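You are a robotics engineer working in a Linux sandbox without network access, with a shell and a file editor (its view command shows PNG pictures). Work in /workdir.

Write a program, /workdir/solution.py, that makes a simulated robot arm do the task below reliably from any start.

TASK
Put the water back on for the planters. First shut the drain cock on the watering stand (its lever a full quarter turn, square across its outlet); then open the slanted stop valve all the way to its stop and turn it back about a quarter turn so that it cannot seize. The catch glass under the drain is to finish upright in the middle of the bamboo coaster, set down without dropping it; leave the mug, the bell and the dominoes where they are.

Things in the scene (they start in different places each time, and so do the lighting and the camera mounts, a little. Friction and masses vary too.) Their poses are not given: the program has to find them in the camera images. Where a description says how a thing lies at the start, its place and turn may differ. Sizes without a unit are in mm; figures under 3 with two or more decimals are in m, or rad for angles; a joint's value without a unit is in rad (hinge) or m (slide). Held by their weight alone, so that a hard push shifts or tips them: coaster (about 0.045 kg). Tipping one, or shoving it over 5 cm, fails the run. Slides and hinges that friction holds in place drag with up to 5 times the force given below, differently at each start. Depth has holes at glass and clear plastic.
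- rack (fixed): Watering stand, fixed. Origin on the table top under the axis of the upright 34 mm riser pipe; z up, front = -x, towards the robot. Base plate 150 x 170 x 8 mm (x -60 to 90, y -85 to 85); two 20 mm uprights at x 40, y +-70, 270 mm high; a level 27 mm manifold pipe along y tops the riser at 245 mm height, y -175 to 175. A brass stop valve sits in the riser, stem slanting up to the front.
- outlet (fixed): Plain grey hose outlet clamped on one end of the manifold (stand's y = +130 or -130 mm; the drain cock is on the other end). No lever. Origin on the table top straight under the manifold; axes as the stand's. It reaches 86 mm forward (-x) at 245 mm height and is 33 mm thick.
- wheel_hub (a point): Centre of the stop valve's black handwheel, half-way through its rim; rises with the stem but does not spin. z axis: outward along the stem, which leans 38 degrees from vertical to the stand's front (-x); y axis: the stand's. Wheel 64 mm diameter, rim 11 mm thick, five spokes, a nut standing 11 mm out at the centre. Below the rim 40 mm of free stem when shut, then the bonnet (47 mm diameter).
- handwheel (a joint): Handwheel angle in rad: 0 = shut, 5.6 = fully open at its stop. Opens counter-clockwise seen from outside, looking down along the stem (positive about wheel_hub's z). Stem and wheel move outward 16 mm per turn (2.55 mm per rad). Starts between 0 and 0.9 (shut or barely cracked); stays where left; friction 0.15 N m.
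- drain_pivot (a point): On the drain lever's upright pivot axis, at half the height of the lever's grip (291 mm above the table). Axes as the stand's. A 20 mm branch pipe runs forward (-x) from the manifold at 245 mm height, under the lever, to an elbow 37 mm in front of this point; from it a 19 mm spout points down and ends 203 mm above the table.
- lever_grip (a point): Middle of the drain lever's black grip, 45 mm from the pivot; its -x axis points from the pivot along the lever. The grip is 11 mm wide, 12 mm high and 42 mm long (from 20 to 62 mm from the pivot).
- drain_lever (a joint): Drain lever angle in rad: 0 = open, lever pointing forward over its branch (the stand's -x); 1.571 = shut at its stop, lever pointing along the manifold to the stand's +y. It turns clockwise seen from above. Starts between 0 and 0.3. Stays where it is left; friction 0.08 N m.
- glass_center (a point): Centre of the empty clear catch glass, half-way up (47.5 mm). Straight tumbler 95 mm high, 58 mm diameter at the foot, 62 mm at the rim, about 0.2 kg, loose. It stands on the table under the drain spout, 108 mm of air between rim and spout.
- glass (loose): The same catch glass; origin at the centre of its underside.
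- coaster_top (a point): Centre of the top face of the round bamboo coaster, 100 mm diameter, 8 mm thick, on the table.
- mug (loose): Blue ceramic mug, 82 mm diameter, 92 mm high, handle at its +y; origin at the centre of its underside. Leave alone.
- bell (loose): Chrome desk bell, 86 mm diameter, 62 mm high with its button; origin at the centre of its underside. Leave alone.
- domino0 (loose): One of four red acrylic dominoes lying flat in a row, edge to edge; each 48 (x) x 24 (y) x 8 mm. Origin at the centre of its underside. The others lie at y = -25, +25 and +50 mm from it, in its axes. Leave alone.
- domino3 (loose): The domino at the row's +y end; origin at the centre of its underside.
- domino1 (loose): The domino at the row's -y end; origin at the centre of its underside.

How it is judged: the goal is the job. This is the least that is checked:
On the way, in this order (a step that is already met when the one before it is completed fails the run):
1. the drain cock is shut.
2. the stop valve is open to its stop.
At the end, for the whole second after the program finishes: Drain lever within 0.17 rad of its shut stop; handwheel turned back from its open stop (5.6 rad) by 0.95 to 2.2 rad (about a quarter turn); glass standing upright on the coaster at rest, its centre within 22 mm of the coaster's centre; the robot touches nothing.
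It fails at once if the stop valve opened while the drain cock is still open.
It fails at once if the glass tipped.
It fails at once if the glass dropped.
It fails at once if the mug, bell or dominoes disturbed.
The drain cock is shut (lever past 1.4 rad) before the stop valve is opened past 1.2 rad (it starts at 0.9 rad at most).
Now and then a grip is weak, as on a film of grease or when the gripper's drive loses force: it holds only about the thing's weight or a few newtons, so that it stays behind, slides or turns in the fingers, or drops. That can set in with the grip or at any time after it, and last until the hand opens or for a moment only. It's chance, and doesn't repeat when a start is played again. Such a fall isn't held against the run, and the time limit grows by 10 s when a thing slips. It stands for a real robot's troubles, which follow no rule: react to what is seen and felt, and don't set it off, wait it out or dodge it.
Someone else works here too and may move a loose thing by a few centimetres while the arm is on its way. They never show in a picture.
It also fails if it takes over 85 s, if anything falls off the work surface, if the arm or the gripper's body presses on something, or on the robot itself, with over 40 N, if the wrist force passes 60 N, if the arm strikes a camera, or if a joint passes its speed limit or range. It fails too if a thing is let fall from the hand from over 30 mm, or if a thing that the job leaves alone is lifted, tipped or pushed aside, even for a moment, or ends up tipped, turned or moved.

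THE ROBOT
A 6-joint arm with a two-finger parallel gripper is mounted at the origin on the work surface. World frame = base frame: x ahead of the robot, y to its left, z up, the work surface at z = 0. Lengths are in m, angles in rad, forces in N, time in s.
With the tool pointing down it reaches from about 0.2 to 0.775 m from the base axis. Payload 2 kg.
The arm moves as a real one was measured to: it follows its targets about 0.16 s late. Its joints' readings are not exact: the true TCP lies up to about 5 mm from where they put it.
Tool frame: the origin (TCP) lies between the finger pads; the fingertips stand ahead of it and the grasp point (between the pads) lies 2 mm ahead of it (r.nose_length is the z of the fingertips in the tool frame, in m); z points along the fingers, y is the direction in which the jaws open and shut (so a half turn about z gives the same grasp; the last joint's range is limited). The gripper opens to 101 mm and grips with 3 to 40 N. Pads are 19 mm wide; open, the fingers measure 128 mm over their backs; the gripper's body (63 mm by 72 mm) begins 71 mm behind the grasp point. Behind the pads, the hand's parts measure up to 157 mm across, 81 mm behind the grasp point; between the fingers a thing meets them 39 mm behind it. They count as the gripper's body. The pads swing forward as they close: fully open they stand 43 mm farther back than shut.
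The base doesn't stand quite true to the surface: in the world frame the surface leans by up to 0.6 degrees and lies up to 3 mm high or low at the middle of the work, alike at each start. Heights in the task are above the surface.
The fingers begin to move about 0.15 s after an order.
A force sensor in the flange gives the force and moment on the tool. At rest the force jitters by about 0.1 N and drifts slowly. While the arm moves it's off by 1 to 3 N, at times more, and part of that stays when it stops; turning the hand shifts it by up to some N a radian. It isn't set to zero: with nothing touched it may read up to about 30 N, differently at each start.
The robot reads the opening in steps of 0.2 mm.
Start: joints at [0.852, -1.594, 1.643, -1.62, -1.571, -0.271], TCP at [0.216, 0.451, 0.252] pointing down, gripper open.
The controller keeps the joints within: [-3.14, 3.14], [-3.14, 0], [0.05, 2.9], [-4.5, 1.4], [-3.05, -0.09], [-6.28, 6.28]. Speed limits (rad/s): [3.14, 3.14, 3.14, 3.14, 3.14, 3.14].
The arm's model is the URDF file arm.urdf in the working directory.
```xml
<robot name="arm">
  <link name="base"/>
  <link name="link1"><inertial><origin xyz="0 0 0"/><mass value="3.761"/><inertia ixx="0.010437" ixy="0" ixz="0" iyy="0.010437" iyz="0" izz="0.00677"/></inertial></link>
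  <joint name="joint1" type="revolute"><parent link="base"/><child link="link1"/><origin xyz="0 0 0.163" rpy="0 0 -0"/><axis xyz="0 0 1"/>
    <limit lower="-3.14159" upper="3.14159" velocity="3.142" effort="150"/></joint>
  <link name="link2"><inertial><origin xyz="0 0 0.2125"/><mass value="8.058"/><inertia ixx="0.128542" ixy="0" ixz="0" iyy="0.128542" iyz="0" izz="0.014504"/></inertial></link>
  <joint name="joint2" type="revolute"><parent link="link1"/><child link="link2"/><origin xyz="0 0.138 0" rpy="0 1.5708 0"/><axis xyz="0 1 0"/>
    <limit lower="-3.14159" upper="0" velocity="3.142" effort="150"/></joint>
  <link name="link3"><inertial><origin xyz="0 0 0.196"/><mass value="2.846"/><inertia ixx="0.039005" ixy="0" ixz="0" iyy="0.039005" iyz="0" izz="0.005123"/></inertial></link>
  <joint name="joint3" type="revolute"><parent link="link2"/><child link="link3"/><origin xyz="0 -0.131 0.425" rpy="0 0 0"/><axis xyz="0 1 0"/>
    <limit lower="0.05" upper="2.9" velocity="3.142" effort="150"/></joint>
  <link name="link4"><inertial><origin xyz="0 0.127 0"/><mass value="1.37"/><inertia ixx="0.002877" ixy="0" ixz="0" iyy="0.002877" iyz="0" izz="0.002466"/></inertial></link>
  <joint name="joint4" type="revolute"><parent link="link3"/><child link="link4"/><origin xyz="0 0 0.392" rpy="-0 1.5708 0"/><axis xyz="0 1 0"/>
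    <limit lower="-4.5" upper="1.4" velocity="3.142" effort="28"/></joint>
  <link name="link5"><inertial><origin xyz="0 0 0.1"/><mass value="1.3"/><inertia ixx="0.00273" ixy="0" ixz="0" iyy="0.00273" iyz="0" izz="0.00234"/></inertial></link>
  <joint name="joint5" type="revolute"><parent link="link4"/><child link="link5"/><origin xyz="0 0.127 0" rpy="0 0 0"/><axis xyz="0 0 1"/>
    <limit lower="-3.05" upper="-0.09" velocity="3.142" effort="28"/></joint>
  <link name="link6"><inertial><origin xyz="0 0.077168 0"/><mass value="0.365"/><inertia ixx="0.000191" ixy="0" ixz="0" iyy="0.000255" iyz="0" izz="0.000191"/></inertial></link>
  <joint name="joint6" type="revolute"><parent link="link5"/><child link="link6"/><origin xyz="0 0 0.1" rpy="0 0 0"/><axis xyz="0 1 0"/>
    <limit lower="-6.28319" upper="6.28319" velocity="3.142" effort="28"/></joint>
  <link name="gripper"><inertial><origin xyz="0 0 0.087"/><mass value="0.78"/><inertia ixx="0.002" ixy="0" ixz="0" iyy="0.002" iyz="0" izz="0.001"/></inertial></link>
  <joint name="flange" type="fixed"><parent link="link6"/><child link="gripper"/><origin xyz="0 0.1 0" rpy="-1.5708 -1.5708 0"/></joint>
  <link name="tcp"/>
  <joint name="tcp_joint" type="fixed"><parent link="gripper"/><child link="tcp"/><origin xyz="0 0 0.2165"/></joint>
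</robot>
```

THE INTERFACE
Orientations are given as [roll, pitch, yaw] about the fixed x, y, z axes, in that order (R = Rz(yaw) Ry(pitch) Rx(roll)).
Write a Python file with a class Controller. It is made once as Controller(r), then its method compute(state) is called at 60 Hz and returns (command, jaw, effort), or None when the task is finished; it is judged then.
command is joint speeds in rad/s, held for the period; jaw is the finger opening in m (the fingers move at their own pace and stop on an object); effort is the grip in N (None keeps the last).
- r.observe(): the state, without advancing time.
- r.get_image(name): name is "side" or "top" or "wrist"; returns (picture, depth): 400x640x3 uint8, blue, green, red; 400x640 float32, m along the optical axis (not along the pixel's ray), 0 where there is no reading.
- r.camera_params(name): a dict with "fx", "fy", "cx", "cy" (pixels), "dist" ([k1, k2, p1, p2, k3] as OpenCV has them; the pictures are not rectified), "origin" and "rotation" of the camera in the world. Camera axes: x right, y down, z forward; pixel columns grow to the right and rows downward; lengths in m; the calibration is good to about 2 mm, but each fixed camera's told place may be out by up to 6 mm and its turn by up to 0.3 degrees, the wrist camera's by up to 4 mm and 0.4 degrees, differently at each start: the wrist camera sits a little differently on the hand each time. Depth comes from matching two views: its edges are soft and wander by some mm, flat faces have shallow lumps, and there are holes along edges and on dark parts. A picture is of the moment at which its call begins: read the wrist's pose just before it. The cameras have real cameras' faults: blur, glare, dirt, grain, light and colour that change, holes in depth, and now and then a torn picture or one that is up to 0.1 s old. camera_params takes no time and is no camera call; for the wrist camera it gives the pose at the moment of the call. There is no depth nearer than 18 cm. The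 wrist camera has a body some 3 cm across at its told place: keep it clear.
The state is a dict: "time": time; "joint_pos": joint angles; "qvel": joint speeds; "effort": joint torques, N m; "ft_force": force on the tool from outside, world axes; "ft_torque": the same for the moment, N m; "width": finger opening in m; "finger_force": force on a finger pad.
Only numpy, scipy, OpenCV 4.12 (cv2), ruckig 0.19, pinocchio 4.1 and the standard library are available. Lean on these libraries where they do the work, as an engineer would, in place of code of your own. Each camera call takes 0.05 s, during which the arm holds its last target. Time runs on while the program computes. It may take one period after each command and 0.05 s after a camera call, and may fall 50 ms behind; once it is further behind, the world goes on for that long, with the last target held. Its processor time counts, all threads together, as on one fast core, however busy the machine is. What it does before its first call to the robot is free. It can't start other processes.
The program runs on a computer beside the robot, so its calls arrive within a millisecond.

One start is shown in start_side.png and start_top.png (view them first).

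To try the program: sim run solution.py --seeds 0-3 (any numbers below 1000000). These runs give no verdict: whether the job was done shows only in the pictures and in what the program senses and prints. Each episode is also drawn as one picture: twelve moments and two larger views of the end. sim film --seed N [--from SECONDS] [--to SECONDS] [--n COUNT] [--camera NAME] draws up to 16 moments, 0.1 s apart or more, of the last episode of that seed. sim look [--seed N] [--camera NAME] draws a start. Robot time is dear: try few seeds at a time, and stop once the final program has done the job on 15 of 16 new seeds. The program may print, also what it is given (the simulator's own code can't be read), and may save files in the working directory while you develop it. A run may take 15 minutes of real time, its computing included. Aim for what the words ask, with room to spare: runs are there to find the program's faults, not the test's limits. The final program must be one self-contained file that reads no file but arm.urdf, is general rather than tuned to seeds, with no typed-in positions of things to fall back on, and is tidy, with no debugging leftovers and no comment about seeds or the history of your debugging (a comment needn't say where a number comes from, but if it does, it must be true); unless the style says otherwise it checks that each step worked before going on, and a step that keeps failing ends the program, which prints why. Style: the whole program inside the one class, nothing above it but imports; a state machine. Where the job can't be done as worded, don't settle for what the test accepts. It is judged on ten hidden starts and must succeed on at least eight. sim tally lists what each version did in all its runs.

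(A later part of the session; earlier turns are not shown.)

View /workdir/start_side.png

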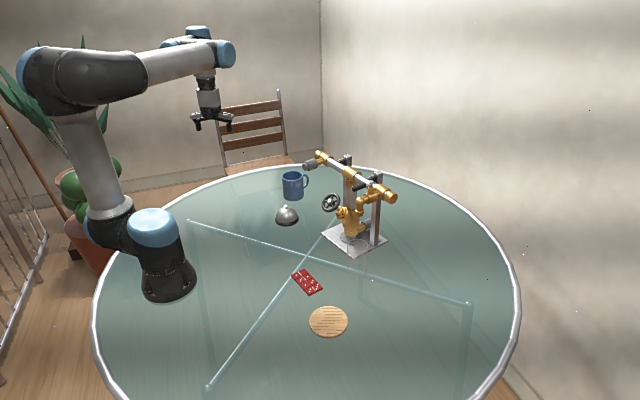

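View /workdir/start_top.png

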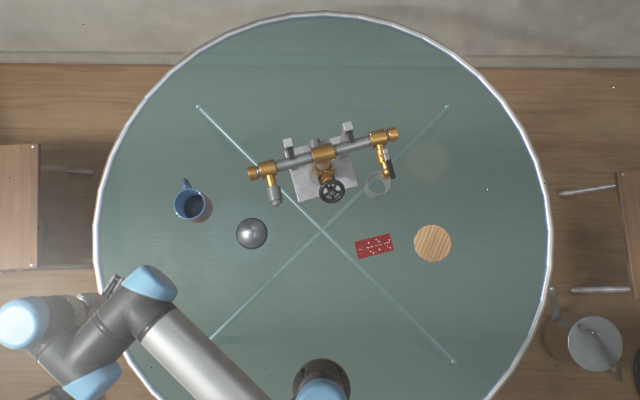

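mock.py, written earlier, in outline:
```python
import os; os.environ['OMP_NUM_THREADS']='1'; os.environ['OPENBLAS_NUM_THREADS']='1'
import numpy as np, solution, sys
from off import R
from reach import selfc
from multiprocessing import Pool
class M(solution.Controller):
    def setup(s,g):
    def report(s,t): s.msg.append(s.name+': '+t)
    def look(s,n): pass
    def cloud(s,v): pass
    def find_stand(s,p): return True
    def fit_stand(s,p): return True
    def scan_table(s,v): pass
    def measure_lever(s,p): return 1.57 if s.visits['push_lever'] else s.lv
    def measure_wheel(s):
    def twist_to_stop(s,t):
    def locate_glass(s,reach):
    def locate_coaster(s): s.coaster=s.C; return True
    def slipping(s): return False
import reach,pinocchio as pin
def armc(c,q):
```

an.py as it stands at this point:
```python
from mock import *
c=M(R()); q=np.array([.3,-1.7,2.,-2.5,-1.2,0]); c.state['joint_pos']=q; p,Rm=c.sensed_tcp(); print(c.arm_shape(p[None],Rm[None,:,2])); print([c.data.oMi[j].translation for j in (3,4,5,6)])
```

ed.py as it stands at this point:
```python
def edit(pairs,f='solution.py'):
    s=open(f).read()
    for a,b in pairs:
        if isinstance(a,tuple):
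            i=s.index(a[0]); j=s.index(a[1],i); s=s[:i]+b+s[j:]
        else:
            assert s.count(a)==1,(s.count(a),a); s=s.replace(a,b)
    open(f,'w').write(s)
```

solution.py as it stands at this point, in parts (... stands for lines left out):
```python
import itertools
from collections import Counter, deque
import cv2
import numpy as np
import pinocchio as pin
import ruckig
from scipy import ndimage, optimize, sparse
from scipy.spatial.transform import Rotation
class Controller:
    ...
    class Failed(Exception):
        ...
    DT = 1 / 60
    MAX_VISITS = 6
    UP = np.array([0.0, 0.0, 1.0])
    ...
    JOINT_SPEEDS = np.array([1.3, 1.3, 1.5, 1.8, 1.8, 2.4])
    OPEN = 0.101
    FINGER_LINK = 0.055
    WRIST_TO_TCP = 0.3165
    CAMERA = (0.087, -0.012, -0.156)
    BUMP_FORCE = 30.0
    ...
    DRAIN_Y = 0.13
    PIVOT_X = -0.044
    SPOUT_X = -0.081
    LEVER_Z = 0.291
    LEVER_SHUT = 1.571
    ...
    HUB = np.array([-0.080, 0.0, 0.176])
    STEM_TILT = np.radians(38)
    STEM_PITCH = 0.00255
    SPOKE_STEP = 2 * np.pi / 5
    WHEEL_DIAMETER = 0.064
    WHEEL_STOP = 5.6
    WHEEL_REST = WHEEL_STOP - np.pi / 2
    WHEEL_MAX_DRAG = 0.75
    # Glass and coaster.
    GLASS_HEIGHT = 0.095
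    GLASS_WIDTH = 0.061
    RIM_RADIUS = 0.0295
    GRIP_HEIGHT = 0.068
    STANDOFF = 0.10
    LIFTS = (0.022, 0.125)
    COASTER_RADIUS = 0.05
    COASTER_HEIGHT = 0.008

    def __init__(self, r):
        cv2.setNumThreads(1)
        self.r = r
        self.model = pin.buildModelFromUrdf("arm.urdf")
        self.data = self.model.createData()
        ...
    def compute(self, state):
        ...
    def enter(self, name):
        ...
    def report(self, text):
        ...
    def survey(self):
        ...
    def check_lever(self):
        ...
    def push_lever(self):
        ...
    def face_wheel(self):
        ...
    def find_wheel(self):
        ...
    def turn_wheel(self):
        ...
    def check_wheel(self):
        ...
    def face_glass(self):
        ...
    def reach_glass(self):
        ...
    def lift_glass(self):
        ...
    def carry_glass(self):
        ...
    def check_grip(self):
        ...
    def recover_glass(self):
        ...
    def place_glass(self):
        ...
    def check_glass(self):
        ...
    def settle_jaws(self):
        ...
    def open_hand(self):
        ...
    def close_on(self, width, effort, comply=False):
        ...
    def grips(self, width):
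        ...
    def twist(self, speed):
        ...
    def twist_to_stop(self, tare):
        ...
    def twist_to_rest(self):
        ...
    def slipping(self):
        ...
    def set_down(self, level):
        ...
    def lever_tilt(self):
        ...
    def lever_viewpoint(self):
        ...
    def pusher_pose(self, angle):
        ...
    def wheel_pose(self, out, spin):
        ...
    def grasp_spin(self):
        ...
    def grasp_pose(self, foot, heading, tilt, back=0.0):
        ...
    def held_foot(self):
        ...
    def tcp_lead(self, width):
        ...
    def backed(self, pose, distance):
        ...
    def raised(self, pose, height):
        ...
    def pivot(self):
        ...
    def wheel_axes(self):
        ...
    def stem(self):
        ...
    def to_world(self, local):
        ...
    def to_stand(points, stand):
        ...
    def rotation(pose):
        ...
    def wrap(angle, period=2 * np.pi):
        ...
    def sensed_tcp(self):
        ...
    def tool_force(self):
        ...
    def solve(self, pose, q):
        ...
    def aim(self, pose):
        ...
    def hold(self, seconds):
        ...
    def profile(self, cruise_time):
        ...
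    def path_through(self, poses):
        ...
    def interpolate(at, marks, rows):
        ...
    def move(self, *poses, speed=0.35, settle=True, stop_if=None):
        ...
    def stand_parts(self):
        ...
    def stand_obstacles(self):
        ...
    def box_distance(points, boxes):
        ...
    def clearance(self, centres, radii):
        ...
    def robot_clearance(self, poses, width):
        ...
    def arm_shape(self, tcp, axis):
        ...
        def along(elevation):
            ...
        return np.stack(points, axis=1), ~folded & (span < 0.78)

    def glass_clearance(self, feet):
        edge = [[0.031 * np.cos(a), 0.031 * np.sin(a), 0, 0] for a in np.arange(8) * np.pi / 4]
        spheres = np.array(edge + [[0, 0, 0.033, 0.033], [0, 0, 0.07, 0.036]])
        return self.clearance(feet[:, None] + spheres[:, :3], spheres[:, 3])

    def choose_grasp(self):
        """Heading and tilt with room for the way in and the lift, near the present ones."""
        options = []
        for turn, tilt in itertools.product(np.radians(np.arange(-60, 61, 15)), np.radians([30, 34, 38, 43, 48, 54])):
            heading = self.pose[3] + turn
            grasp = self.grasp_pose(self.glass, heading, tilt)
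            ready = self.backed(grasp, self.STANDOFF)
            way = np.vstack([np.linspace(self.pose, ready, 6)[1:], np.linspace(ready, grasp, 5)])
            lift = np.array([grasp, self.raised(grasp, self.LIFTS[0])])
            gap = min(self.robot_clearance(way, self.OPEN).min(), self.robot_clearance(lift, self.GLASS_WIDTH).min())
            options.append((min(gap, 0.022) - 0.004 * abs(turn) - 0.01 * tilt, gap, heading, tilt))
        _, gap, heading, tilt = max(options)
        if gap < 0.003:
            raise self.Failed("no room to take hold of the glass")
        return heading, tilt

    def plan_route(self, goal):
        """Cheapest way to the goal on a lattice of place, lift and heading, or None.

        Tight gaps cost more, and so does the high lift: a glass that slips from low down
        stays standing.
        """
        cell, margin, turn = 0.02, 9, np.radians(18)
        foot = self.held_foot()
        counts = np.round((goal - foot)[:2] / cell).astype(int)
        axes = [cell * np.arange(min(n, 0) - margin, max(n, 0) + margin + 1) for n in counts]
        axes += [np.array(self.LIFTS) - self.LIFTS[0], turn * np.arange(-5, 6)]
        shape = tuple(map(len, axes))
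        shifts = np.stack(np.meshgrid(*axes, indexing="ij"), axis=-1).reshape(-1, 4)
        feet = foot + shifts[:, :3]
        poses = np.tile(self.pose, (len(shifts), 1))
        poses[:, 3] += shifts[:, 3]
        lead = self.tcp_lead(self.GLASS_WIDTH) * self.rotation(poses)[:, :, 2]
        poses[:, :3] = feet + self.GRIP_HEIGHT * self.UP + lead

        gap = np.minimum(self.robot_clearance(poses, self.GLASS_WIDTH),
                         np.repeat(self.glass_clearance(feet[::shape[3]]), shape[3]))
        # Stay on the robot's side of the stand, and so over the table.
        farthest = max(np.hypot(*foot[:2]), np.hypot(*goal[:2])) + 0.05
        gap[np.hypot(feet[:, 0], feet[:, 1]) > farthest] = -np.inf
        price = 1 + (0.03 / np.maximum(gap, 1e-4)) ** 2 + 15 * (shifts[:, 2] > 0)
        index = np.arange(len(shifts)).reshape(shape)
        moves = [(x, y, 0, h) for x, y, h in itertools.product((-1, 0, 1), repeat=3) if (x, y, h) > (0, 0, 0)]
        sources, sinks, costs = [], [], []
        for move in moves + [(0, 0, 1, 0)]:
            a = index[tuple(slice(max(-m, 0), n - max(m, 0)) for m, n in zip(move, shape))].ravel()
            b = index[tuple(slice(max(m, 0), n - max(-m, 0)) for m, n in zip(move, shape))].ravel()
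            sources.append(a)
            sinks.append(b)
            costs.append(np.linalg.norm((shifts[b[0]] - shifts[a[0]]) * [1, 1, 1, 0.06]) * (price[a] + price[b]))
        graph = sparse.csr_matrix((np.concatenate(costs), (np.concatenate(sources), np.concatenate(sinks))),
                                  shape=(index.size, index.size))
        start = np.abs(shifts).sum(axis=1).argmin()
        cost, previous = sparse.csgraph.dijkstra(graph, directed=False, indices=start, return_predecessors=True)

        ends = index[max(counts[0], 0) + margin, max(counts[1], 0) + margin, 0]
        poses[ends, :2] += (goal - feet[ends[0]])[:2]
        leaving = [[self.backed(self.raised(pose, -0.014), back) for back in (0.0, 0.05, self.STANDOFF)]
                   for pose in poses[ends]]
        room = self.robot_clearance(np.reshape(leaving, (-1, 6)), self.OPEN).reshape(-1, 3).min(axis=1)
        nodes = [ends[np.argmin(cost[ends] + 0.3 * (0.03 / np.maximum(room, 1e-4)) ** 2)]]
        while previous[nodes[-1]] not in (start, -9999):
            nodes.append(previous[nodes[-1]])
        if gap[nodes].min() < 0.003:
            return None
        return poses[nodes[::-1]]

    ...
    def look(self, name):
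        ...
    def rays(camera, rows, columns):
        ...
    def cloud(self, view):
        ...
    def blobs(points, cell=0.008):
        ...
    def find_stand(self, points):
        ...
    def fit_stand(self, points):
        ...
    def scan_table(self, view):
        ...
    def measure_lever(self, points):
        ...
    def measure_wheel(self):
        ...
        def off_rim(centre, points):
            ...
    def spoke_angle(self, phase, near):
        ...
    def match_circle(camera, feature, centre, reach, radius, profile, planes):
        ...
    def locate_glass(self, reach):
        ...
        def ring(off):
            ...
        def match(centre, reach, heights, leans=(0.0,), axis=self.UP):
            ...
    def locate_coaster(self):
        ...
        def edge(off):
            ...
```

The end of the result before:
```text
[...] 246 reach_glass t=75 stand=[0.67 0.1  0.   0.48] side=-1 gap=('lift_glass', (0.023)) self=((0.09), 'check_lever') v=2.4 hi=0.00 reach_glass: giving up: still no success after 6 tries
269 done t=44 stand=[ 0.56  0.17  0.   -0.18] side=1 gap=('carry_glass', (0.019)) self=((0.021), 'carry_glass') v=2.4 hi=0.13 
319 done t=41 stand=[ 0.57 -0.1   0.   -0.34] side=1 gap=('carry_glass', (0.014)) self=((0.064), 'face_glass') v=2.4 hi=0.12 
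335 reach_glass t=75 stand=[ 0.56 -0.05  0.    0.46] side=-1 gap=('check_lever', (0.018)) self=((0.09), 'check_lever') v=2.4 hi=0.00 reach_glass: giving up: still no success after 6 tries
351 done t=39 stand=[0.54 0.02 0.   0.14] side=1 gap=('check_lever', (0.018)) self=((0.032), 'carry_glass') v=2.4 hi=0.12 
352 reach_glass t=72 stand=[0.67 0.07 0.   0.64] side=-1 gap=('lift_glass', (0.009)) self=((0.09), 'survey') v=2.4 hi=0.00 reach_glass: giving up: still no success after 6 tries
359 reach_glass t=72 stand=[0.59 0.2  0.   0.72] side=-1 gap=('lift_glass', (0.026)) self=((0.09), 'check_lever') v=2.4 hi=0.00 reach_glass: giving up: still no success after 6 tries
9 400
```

```bash
cd /workdir; cat > an.py <<'E'
from mock import *
for seed in (246,335,352,359,200):
    c=M(R()); c.setup(np.random.default_rng(seed)); print(seed,c.drain_side,'G',c.to_stand(c.G,c.stand),'C',c.to_stand(c.C,c.stand),c.C,[c.to_stand(np.r_[t[:2],0],c.stand)[:2] for t in c.clutter])
E
python3 an.py; sim run solution.py --seeds 101,103
```

```text
246 -1 G [-0.07  -0.125  0.   ] C [-0.411 -0.073  0.008] [ 0.335 -0.157  0.008] [array([-0.288, -0.363]), array([-0.496, -0.266]), array([-0.231, -0.159])]
335 -1 G [-0.084 -0.13   0.   ] C [-0.303 -0.012  0.008] [ 0.291 -0.198  0.008] [array([0.039, 0.354]), array([-0.252, -0.236]), array([-0.161,  0.017])]
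352 -1 G [-0.072 -0.132  0.   ] C [-0.449  0.039  0.008] [ 0.283 -0.17   0.008] [array([-0.247, -0.134]), array([-0.338, -0.281]), array([0.035, 0.328])]
359 -1 G [-0.085 -0.128  0.   ] C [-0.527 -0.148  0.008] [ 0.293 -0.258  0.008] [array([-0.263,  0.171]), array([-0.165,  0.266]), array([-0.425, -0.282])]
200 -1 G [-0.079 -0.132  0.   ] C [-0.276  0.305  0.008] [0.298 0.207 0.008] [array([-0.306,  0.441]), array([-0.092,  0.282]), array([-0.087,  0.448])]
seed 101: ran (41.47 s, 0.23 s of it while the program computed)
  peaks (forces smoothed over 0.04 s; joint_speed as a share of its limit): {'wrist_N': 17.54, 'joint_speed': 0.76}
  printed:
      2.6 s check_lever: lever at 0.15 rad
      8.1 s push_lever: sweep ended with 15 N
     10.0 s check_lever: lever at 1.58 rad
     14.6 s find_wheel: wheel at 0.08 rad
     16.6 s turn_wheel: gripped 62.6 mm with 41 N
     21.2 s turn_wheel: stop felt at 5.61 rad
     24.6 s check_wheel: wheel at 4.03 rad (4.02 by the stem's rise)
     31.8 s lift_glass: gripped 60.9 mm with 26 N
     33.2 s lift_glass: carrying 1.7 N
     35.6 s carry_glass: coaster 7 mm from the glass
     38.1 s place_glass: set down with 5.4 N
     39.9 s check_glass: glass stands 8 mm from the coaster's centre
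seed 103: ran (47.29 s, 0.33 s of it while the program computed)
  peaks (forces smoothed over 0.04 s; joint_speed as a share of its limit): {'wrist_N': 24.16, 'joint_speed': 0.76}; upsets: ['coaster was moved 18 mm at 39.0 s']
  printed:
      3.2 s check_lever: lever at 0.06 rad
      9.0 s push_lever: sweep ended with 15 N
     10.9 s check_lever: lever at 1.58 rad
     15.6 s find_wheel: wheel at 0.89 rad
     17.7 s turn_wheel: gripped 62.9 mm with 40 N
     21.8 s turn_wheel: stop felt at 5.62 rad
     25.2 s check_wheel: wheel at 4.05 rad (4.02 by the stem's rise)
     32.5 s lift_glass: gripped 60.7 mm with 25 N
     33.8 s lift_glass: carrying 1.9 N
     41.5 s carry_glass: coaster 17 mm from the glass
     42.4 s carry_glass: coaster 1 mm from the glass
     44.0 s place_glass: set down with 5.6 N
     45.7 s check_glass: glass stands 3 mm from the coaster's centre
seed 101 drawn, picture: /workdir/pics/film_38_101.png
seed 103 drawn, picture: /workdir/pics/film_38_103.png
2 run
```

```bash
cd /workdir; python3 - <<'E'
from ed import edit
edit([
(("    def choose_grasp","    def plan_route"),
'''    def release_room(self, goal, headings, tilt):
        """For each heading, the open hand's clearance as it lets go at the goal and backs off."""
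        backs = (0.0, self.STANDOFF / 2, self.STANDOFF)
        poses = np.array([self.grasp_pose(goal, heading, tilt, back) for heading in headings for back in backs])
        return self.robot_clearance(poses, self.OPEN).reshape(-1, len(backs)).min(axis=1)

    def choose_grasp(self):
        """Heading and tilt with room for the way in, the lift and the release on the coaster."""
        options = []
        for tilt in np.radians([30, 34, 38, 43, 48, 54]):
            release = max(self.release_room(self.coaster, self.pose[3] + self.TURNS, tilt).max(), 0.0)
            for turn in np.radians(np.arange(-60, 61, 15)):
                heading = self.pose[3] + turn
                grasp = self.grasp_pose(self.glass, heading, tilt)
                ready = self.backed(grasp, self.STANDOFF)
                way = np.vstack([np.linspace(self.pose, ready, 6)[1:], np.linspace(ready, grasp, 5)])
                lift = np.array([grasp, self.raised(grasp, self.LIFTS[0])])
                gap = min(self.robot_clearance(way, self.OPEN).min(),
                          self.robot_clearance(lift, self.GLASS_WIDTH).min())
                merit = min(gap, 0.022) + 0.7 * min(release - 0.015, 0.0) - 0.004 * abs(turn) - 0.01 * tilt
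                if gap > 0.003:
                    options.append((merit, heading, tilt))
        if not options:
            raise self.Failed("no room to take hold of the glass")
        return max(options)[1:]

'''),
("    COASTER_RADIUS = 0.05\n","    TURNS = np.radians(18) * np.arange(-7, 8)\n    COASTER_RADIUS = 0.05\n"),
("cell, margin, turn = 0.02, 9, np.radians(18)","cell, margin = 0.02, 9"),
("turn * np.arange(-5, 6)]","self.TURNS]"),
(("        leaving = [[","        nodes = [ends"),"        room = self.release_room(goal, poses[ends, 3], self.pose[4])\n"),
])
E
python3 mock.py 400; sim run solution.py --seeds 200-215 > final.txt; grep -v -e "find_wheel: wheel at" -e "gripped 62.[69] mm with 4" -e printed: final.txt | cut -c1-200
```

```text
181 done t=37 stand=[0.6  0.04 0.   0.55] side=-1 gap=('reach_glass', (0.004)) self=((0.032), 'carry_glass') v=2.4 hi=0.02 
200 done t=37 stand=[ 0.52 -0.14  0.   -0.18] side=-1 gap=('place_glass', (0.003)) self=((0.029), 'carry_glass') v=2.4 hi=0.02 
269 done t=44 stand=[ 0.56  0.17  0.   -0.18] side=1 gap=('carry_glass', (0.019)) self=((0.021), 'carry_glass') v=2.4 hi=0.13 
319 done t=41 stand=[ 0.57 -0.1   0.   -0.34] side=1 gap=('carry_glass', (0.014)) self=((0.064), 'face_glass') v=2.4 hi=0.12 
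4 400
seed 200: ran (51.55 s, 0.58 s of it while the program computed)
  peaks (forces smoothed over 0.04 s; joint_speed as a share of its limit): {'wrist_N': 20.32, 'joint_speed': 0.76}
      2.5 s check_lever: lever at 0.30 rad
      8.1 s push_lever: sweep ended with 15 N
      9.9 s check_lever: lever at 1.57 rad
     21.2 s turn_wheel: stop felt at 5.61 rad
     24.6 s check_wheel: wheel at 4.04 rad (4.09 by the stem's rise)
     31.8 s lift_glass: gripped 59.5 mm with 7 N
     31.8 s recover_glass: letting go for a new grip
     33.0 s recover_glass: set down with 1.4 N
     38.9 s lift_glass: gripped 59.0 mm with 28 N
     40.3 s lift_glass: carrying 2.6 N
     45.4 s carry_glass: coaster 3 mm from the glass
     48.2 s place_glass: set down with 5.9 N
     50.0 s check_glass: glass stands 7 mm from the coaster's centre
seed 201: ran (40.51 s, 0.29 s of it while the program computed)
  peaks (forces smoothed over 0.04 s; joint_speed as a share of its limit): {'wrist_N': 19.47, 'joint_speed': 0.76}
      2.6 s check_lever: lever at 0.10 rad
      8.2 s push_lever: sweep ended with 16 N
     10.1 s check_lever: lever at 1.59 rad
     20.9 s turn_wheel: stop felt at 5.61 rad
     24.4 s check_wheel: wheel at 4.04 rad (4.01 by the stem's rise)
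     31.8 s lift_glass: gripped 60.5 mm with 27 N
     33.2 s lift_glass: carrying 2.3 N
     34.9 s carry_glass: coaster 3 mm from the glass
     37.2 s place_glass: set down with 5.3 N
     38.9 s check_glass: glass stands 4 mm from the coaster's centre
seed 202: ran (41.23 s, 0.27 s of it while the program computed)
  peaks (forces smoothed over 0.04 s; joint_speed as a share of its limit): {'wrist_N': 25.3, 'joint_speed': 0.76}
      2.5 s check_lever: lever at 0.01 rad
      7.9 s push_lever: sweep ended with 15 N
      9.7 s check_lever: lever at 1.57 rad
     21.2 s turn_wheel: stop felt at 5.61 rad
     24.7 s check_wheel: wheel at 4.04 rad (4.03 by the stem's rise)
     31.8 s lift_glass: gripped 59.5 mm with 29 N
     33.1 s lift_glass: carrying 2.2 N
     35.6 s carry_glass: coaster 4 mm from the glass
     37.9 s place_glass: set down with 5.6 N
     39.6 s check_glass: glass stands 2 mm from the coaster's centre
seed 203: ran (45.05 s, 0.47 s of it while the program computed)
  peaks (forces smoothed over 0.04 s; joint_speed as a share of its limit): {'wrist_N': 20.56, 'joint_speed': 0.76}; upsets: ['coaster was moved 23 mm at 35.8 s']
      2.6 s check_lever: lever at 0.21 rad
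      8.2 s push_lever: sweep ended with 16 N
     10.0 s check_lever: lever at 1.59 rad
     21.2 s turn_wheel: stop felt at 5.60 rad
     24.6 s check_wheel: wheel at 4.03 rad (4.02 by the stem's rise)
     31.4 s lift_glass: gripped 60.0 mm with 26 N
     32.8 s lift_glass: carrying 2.4 N
     37.6 s carry_glass: coaster 21 mm from the glass
     38.9 s carry_glass: coaster 2 mm from the glass
     41.7 s place_glass: set down with 5.1 N
     43.5 s check_glass: glass stands 8 mm from the coaster's centre
seed 204: ran (43.08 s, 0.39 s of it while the program computed)
  peaks (forces smoothed over 0.04 s; joint_speed as a share of its limit): {'wrist_N': 19.28, 'joint_speed': 0.76}
      2.6 s check_lever: lever at 0.22 rad
      8.2 s push_lever: sweep ended with 16 N
     10.0 s check_lever: lever at 1.57 rad
     20.7 s turn_wheel: stop felt at 5.61 rad
     24.1 s check_wheel: wheel at 4.04 rad (4.01 by the stem's rise)
     31.3 s lift_glass: gripped 61.2 mm with 26 N
     32.7 s lift_glass: carrying 2.5 N
     37.1 s carry_glass: coaster 5 mm from the glass
     39.8 s place_glass: set down with 5.9 N
     41.5 s check_glass: glass stands 4 mm from the coaster's centre
seed 205: ran (43.93 s, 0.39 s of it while the program computed)
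  peaks (forces smoothed over 0.04 s; joint_speed as a share of its limit): {'wrist_N': 23.25, 'joint_speed': 0.76}; upsets: ['coaster was moved 21 mm at 28.7 s']
      3.0 s check_lever: lever at 0.02 rad
      9.4 s push_lever: sweep ended with 15 N
     11.2 s check_lever: lever at 1.57 rad
     22.6 s turn_wheel: stop felt at 5.62 rad
     26.0 s check_wheel: wheel at 4.04 rad (4.03 by the stem's rise)
     33.1 s lift_glass: gripped 61.2 mm with 26 N
     34.5 s lift_glass: carrying 2.8 N
     37.0 s carry_glass: coaster 23 mm from the glass
     38.0 s carry_glass: coaster 3 mm from the glass
     40.6 s place_glass: set down with 5.9 N
     42.3 s check_glass: glass stands 5 mm from the coaster's centre
seed 206: ran (47.48 s, 0.66 s of it while the program computed)
  peaks (forces smoothed over 0.04 s; joint_speed as a share of its limit): {'wrist_N': 20.26, 'joint_speed': 0.76}; upsets: ['coaster was moved 22 mm at 38.4 s']
      2.6 s check_lever: lever not seen
      2.8 s check_lever: lever at 0.17 rad
      8.7 s push_lever: sweep ended with 15 N
     10.5 s check_lever: lever at 1.56 rad
     21.4 s turn_wheel: stop felt at 5.60 rad
     24.9 s check_wheel: wheel at 4.04 rad (4.04 by the stem's rise)
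     32.3 s lift_glass: gripped 60.9 mm with 27 N
     33.7 s lift_glass: carrying 1.7 N
     40.3 s carry_glass: coaster 27 mm from the glass
     41.3 s carry_glass: coaster 3 mm from the glass
     44.1 s place_glass: set down with 5.5 N
     45.9 s check_glass: glass stands 5 mm from the coaster's centre
seed 207: ran (43.23 s, 0.28 s of it while the program computed)
  peaks (forces smoothed over 0.04 s; joint_speed as a share of its limit): {'wrist_N': 26.5, 'joint_speed': 0.76}; upsets: ['coaster was moved 16 mm at 28.3 s']
      2.9 s check_lever: lever at 0.05 rad
      9.3 s push_lever: sweep ended with 16 N
     11.1 s check_lever: lever at 1.57 rad
     22.4 s turn_wheel: stop felt at 5.61 rad
     25.9 s check_wheel: wheel at 4.04 rad (4.04 by the stem's rise)
     33.4 s lift_glass: gripped 59.5 mm with 28 N
     34.7 s lift_glass: carrying 2.8 N
     37.1 s carry_glass: coaster 7 mm from the glass
     39.9 s place_glass: set down with 6.2 N
     41.6 s check_glass: glass stands 3 mm from the coaster's centre
seed 208: ran (6.48 s, 0.05 s of it while the program computed)
  peaks (forces smoothed over 0.04 s; joint_speed as a share of its limit): {'wrist_N': 1.36, 'joint_speed': 0.61}
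      2.9 s check_lever: lever not seen
      3.9 s check_lever: lever not seen
      4.1 s check_lever: lever not seen
      4.3 s check_lever: lever not seen
      4.8 s check_lever: lever not seen
      5.0 s check_lever: lever not seen
      5.0 s check_lever: giving up: still no success after 6 tries
seed 209: ran (43.05 s, 0.35 s of it while the program computed)
  peaks (forces smoothed over 0.04 s; joint_speed as a share of its limit): {'wrist_N': 19.77, 'joint_speed': 0.76}
      2.8 s check_lever: lever at 0.28 rad
      8.4 s push_lever: sweep ended with 15 N
     10.2 s check_lever: lever at 1.57 rad
     21.2 s turn_wheel: stop felt at 5.60 rad
     24.6 s check_wheel: wheel at 4.03 rad (4.04 by the stem's rise)
     32.2 s lift_glass: gripped 60.2 mm with 26 N
     33.6 s lift_glass: carrying 2.5 N
     36.9 s carry_glass: coaster 8 mm from the glass
     39.7 s place_glass: set down with 5.4 N
     41.5 s check_glass: glass stands 3 mm from the coaster's centre
seed 210: ran (44.61 s, 0.46 s of it while the program computed)
  peaks (forces smoothed over 0.04 s; joint_speed as a share of its limit): {'wrist_N': 21.21, 'joint_speed': 0.76}; upsets: ['coaster was moved 23 mm at 35.5 s']
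      2.5 s check_lever: lever at 0.19 rad
      7.8 s push_lever: sweep ended with 15 N
      9.7 s check_lever: lever at 1.58 rad
     21.0 s turn_wheel: stop felt at 5.61 rad
     24.4 s check_wheel: wheel at 4.04 rad (4.01 by the stem's rise)
     31.7 s lift_glass: gripped 61.7 mm with 26 N
     33.1 s lift_glass: carrying 2.5 N
     37.5 s carry_glass: coaster 19 mm from the glass
     38.5 s carry_glass: coaster 4 mm from the glass
     41.3 s place_glass: set down with 5.9 N
     43.0 s check_glass: glass stands 8 mm from the coaster's centre
seed 211: ran (47.73 s, 0.54 s of it while the program computed)
  peaks (forces smoothed over 0.04 s; joint_speed as a share of its limit): {'wrist_N': 21.96, 'joint_speed': 0.76}; upsets: ['coaster was moved 22 mm at 39.9 s']
      3.2 s check_lever: lever at 0.12 rad
      9.2 s push_lever: sweep ended with 16 N
     11.1 s check_lever: lever at 1.57 rad
     22.0 s turn_wheel: stop felt at 5.62 rad
     25.4 s check_wheel: wheel at 4.05 rad (4.04 by the stem's rise)
     32.5 s lift_glass: gripped 60.9 mm with 27 N
     33.9 s lift_glass: carrying 2.7 N
     41.8 s carry_glass: coaster 21 mm from the glass
     42.8 s carry_glass: coaster 1 mm from the glass
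     44.4 s place_glass: set down with 5.1 N
     46.1 s check_glass: glass stands 8 mm from the coaster's centre
seed 212: ran (41.33 s, 0.31 s of it while the program computed)
  peaks (forces smoothed over 0.04 s; joint_speed as a share of its limit): {'wrist_N': 26.09, 'joint_speed': 0.76}
      3.0 s check_lever: lever at 0.22 rad
      8.2 s push_lever: sweep ended with 15 N
     10.1 s check_lever: lever at 1.57 rad
     21.4 s turn_wheel: stop felt at 5.62 rad
     24.9 s check_wheel: wheel at 4.06 rad (4.03 by the stem's rise)
     32.0 s lift_glass: gripped 61.7 mm with 25 N
     33.4 s lift_glass: carrying 2.4 N
     35.5 s carry_glass: coaster 6 mm from the glass
     38.0 s place_glass: set down with 5.3 N
     39.7 s check_glass: glass stands 4 mm from the coaster's centre
seed 213: ran (45.33 s, 0.53 s of it while the program computed)
  peaks (forces smoothed over 0.04 s; joint_speed as a share of its limit): {'wrist_N': 18.72, 'joint_speed': 0.76}
      2.9 s check_lever: lever at 0.24 rad
      8.6 s push_lever: sweep ended with 15 N
     10.4 s check_lever: lever at 1.59 rad
     21.4 s turn_wheel: stop felt at 5.61 rad
     24.9 s check_wheel: wheel at 4.04 rad (4.01 by the stem's rise)
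     32.2 s lift_glass: gripped 61.7 mm with 27 N
     33.5 s lift_glass: carrying 2.5 N
     39.9 s carry_glass: coaster 6 mm from the glass
     42.0 s place_glass: set down with 6.3 N
     43.7 s check_glass: glass stands 2 mm from the coaster's centre
seed 214: ran (46.67 s, 1.13 s of it while the program computed)
  peaks (forces smoothed over 0.04 s; joint_speed as a share of its limit): {'wrist_N': 26.35, 'joint_speed': 0.76}; upsets: ['coaster was moved 24 mm at 37.4 s']
      2.4 s check_lever: lever at 0.11 rad
      8.2 s push_lever: sweep ended with 15 N
     10.0 s check_lever: lever at 1.57 rad
     21.3 s turn_wheel: stop felt at 5.61 rad
     24.8 s check_wheel: wheel at 4.04 rad (4.04 by the stem's rise)
     33.1 s lift_glass: gripped 60.9 mm with 24 N
     34.4 s lift_glass: carrying 2.4 N
     39.9 s carry_glass: coaster 18 mm from the glass
     40.9 s carry_glass: coaster 1 mm from the glass
     43.4 s place_glass: set down with 5.0 N
     45.1 s check_glass: glass stands 4 mm from the coaster's centre
seed 215: ran (42.43 s, 0.34 s of it while the program computed)
  peaks (forces smoothed over 0.04 s; joint_speed as a share of its limit): {'wrist_N': 25.42, 'joint_speed': 0.76}; upsets: ['coaster was moved 25 mm at 27.7 s']
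      3.1 s check_lever: lever at 0.20 rad
      8.9 s push_lever: sweep ended with 15 N
     10.7 s check_lever: lever at 1.56 rad
     21.9 s turn_wheel: stop felt at 5.62 rad
     25.3 s check_wheel: wheel at 4.04 rad (4.03 by the stem's rise)
     32.3 s lift_glass: gripped 60.0 mm with 24 N
     33.7 s lift_glass: carrying 2.5 N
     35.5 s carry_glass: coaster 24 mm from the glass
     36.5 s carry_glass: coaster 4 mm from the glass
     39.1 s place_glass: set down with 6.0 N
     40.8 s check_glass: glass stands 5 mm from the coaster's centre
seed 200 drawn, picture: /workdir/pics/film_54_200.png
seed 201 drawn, picture: /workdir/pics/film_54_201.png
seed 202 drawn, picture: /workdir/pics/film_54_202.png
seed 203 drawn, picture: /workdir/pics/film_54_203.png
seed 204 drawn, picture: /workdir/pics/film_54_204.png
seed 205 drawn, picture: /workdir/pics/film_54_205.png
seed 206 drawn, picture: /workdir/pics/film_54_206.png
seed 207 drawn, picture: /workdir/pics/film_54_207.png
seed 208 drawn, picture: /workdir/pics/film_54_208.png
seed 209 drawn, picture: /workdir/pics/film_54_209.png
seed 210 drawn, picture: /workdir/pics/film_54_210.png
seed 211 drawn, picture: /workdir/pics/film_54_211.png
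seed 212 drawn, picture: /workdir/pics/film_54_212.png
seed 213 drawn, picture: /workdir/pics/film_54_213.png
seed 214 drawn, picture: /workdir/pics/film_54_214.png
seed 215 drawn, picture: /workdir/pics/film_54_215.png
16 run
```

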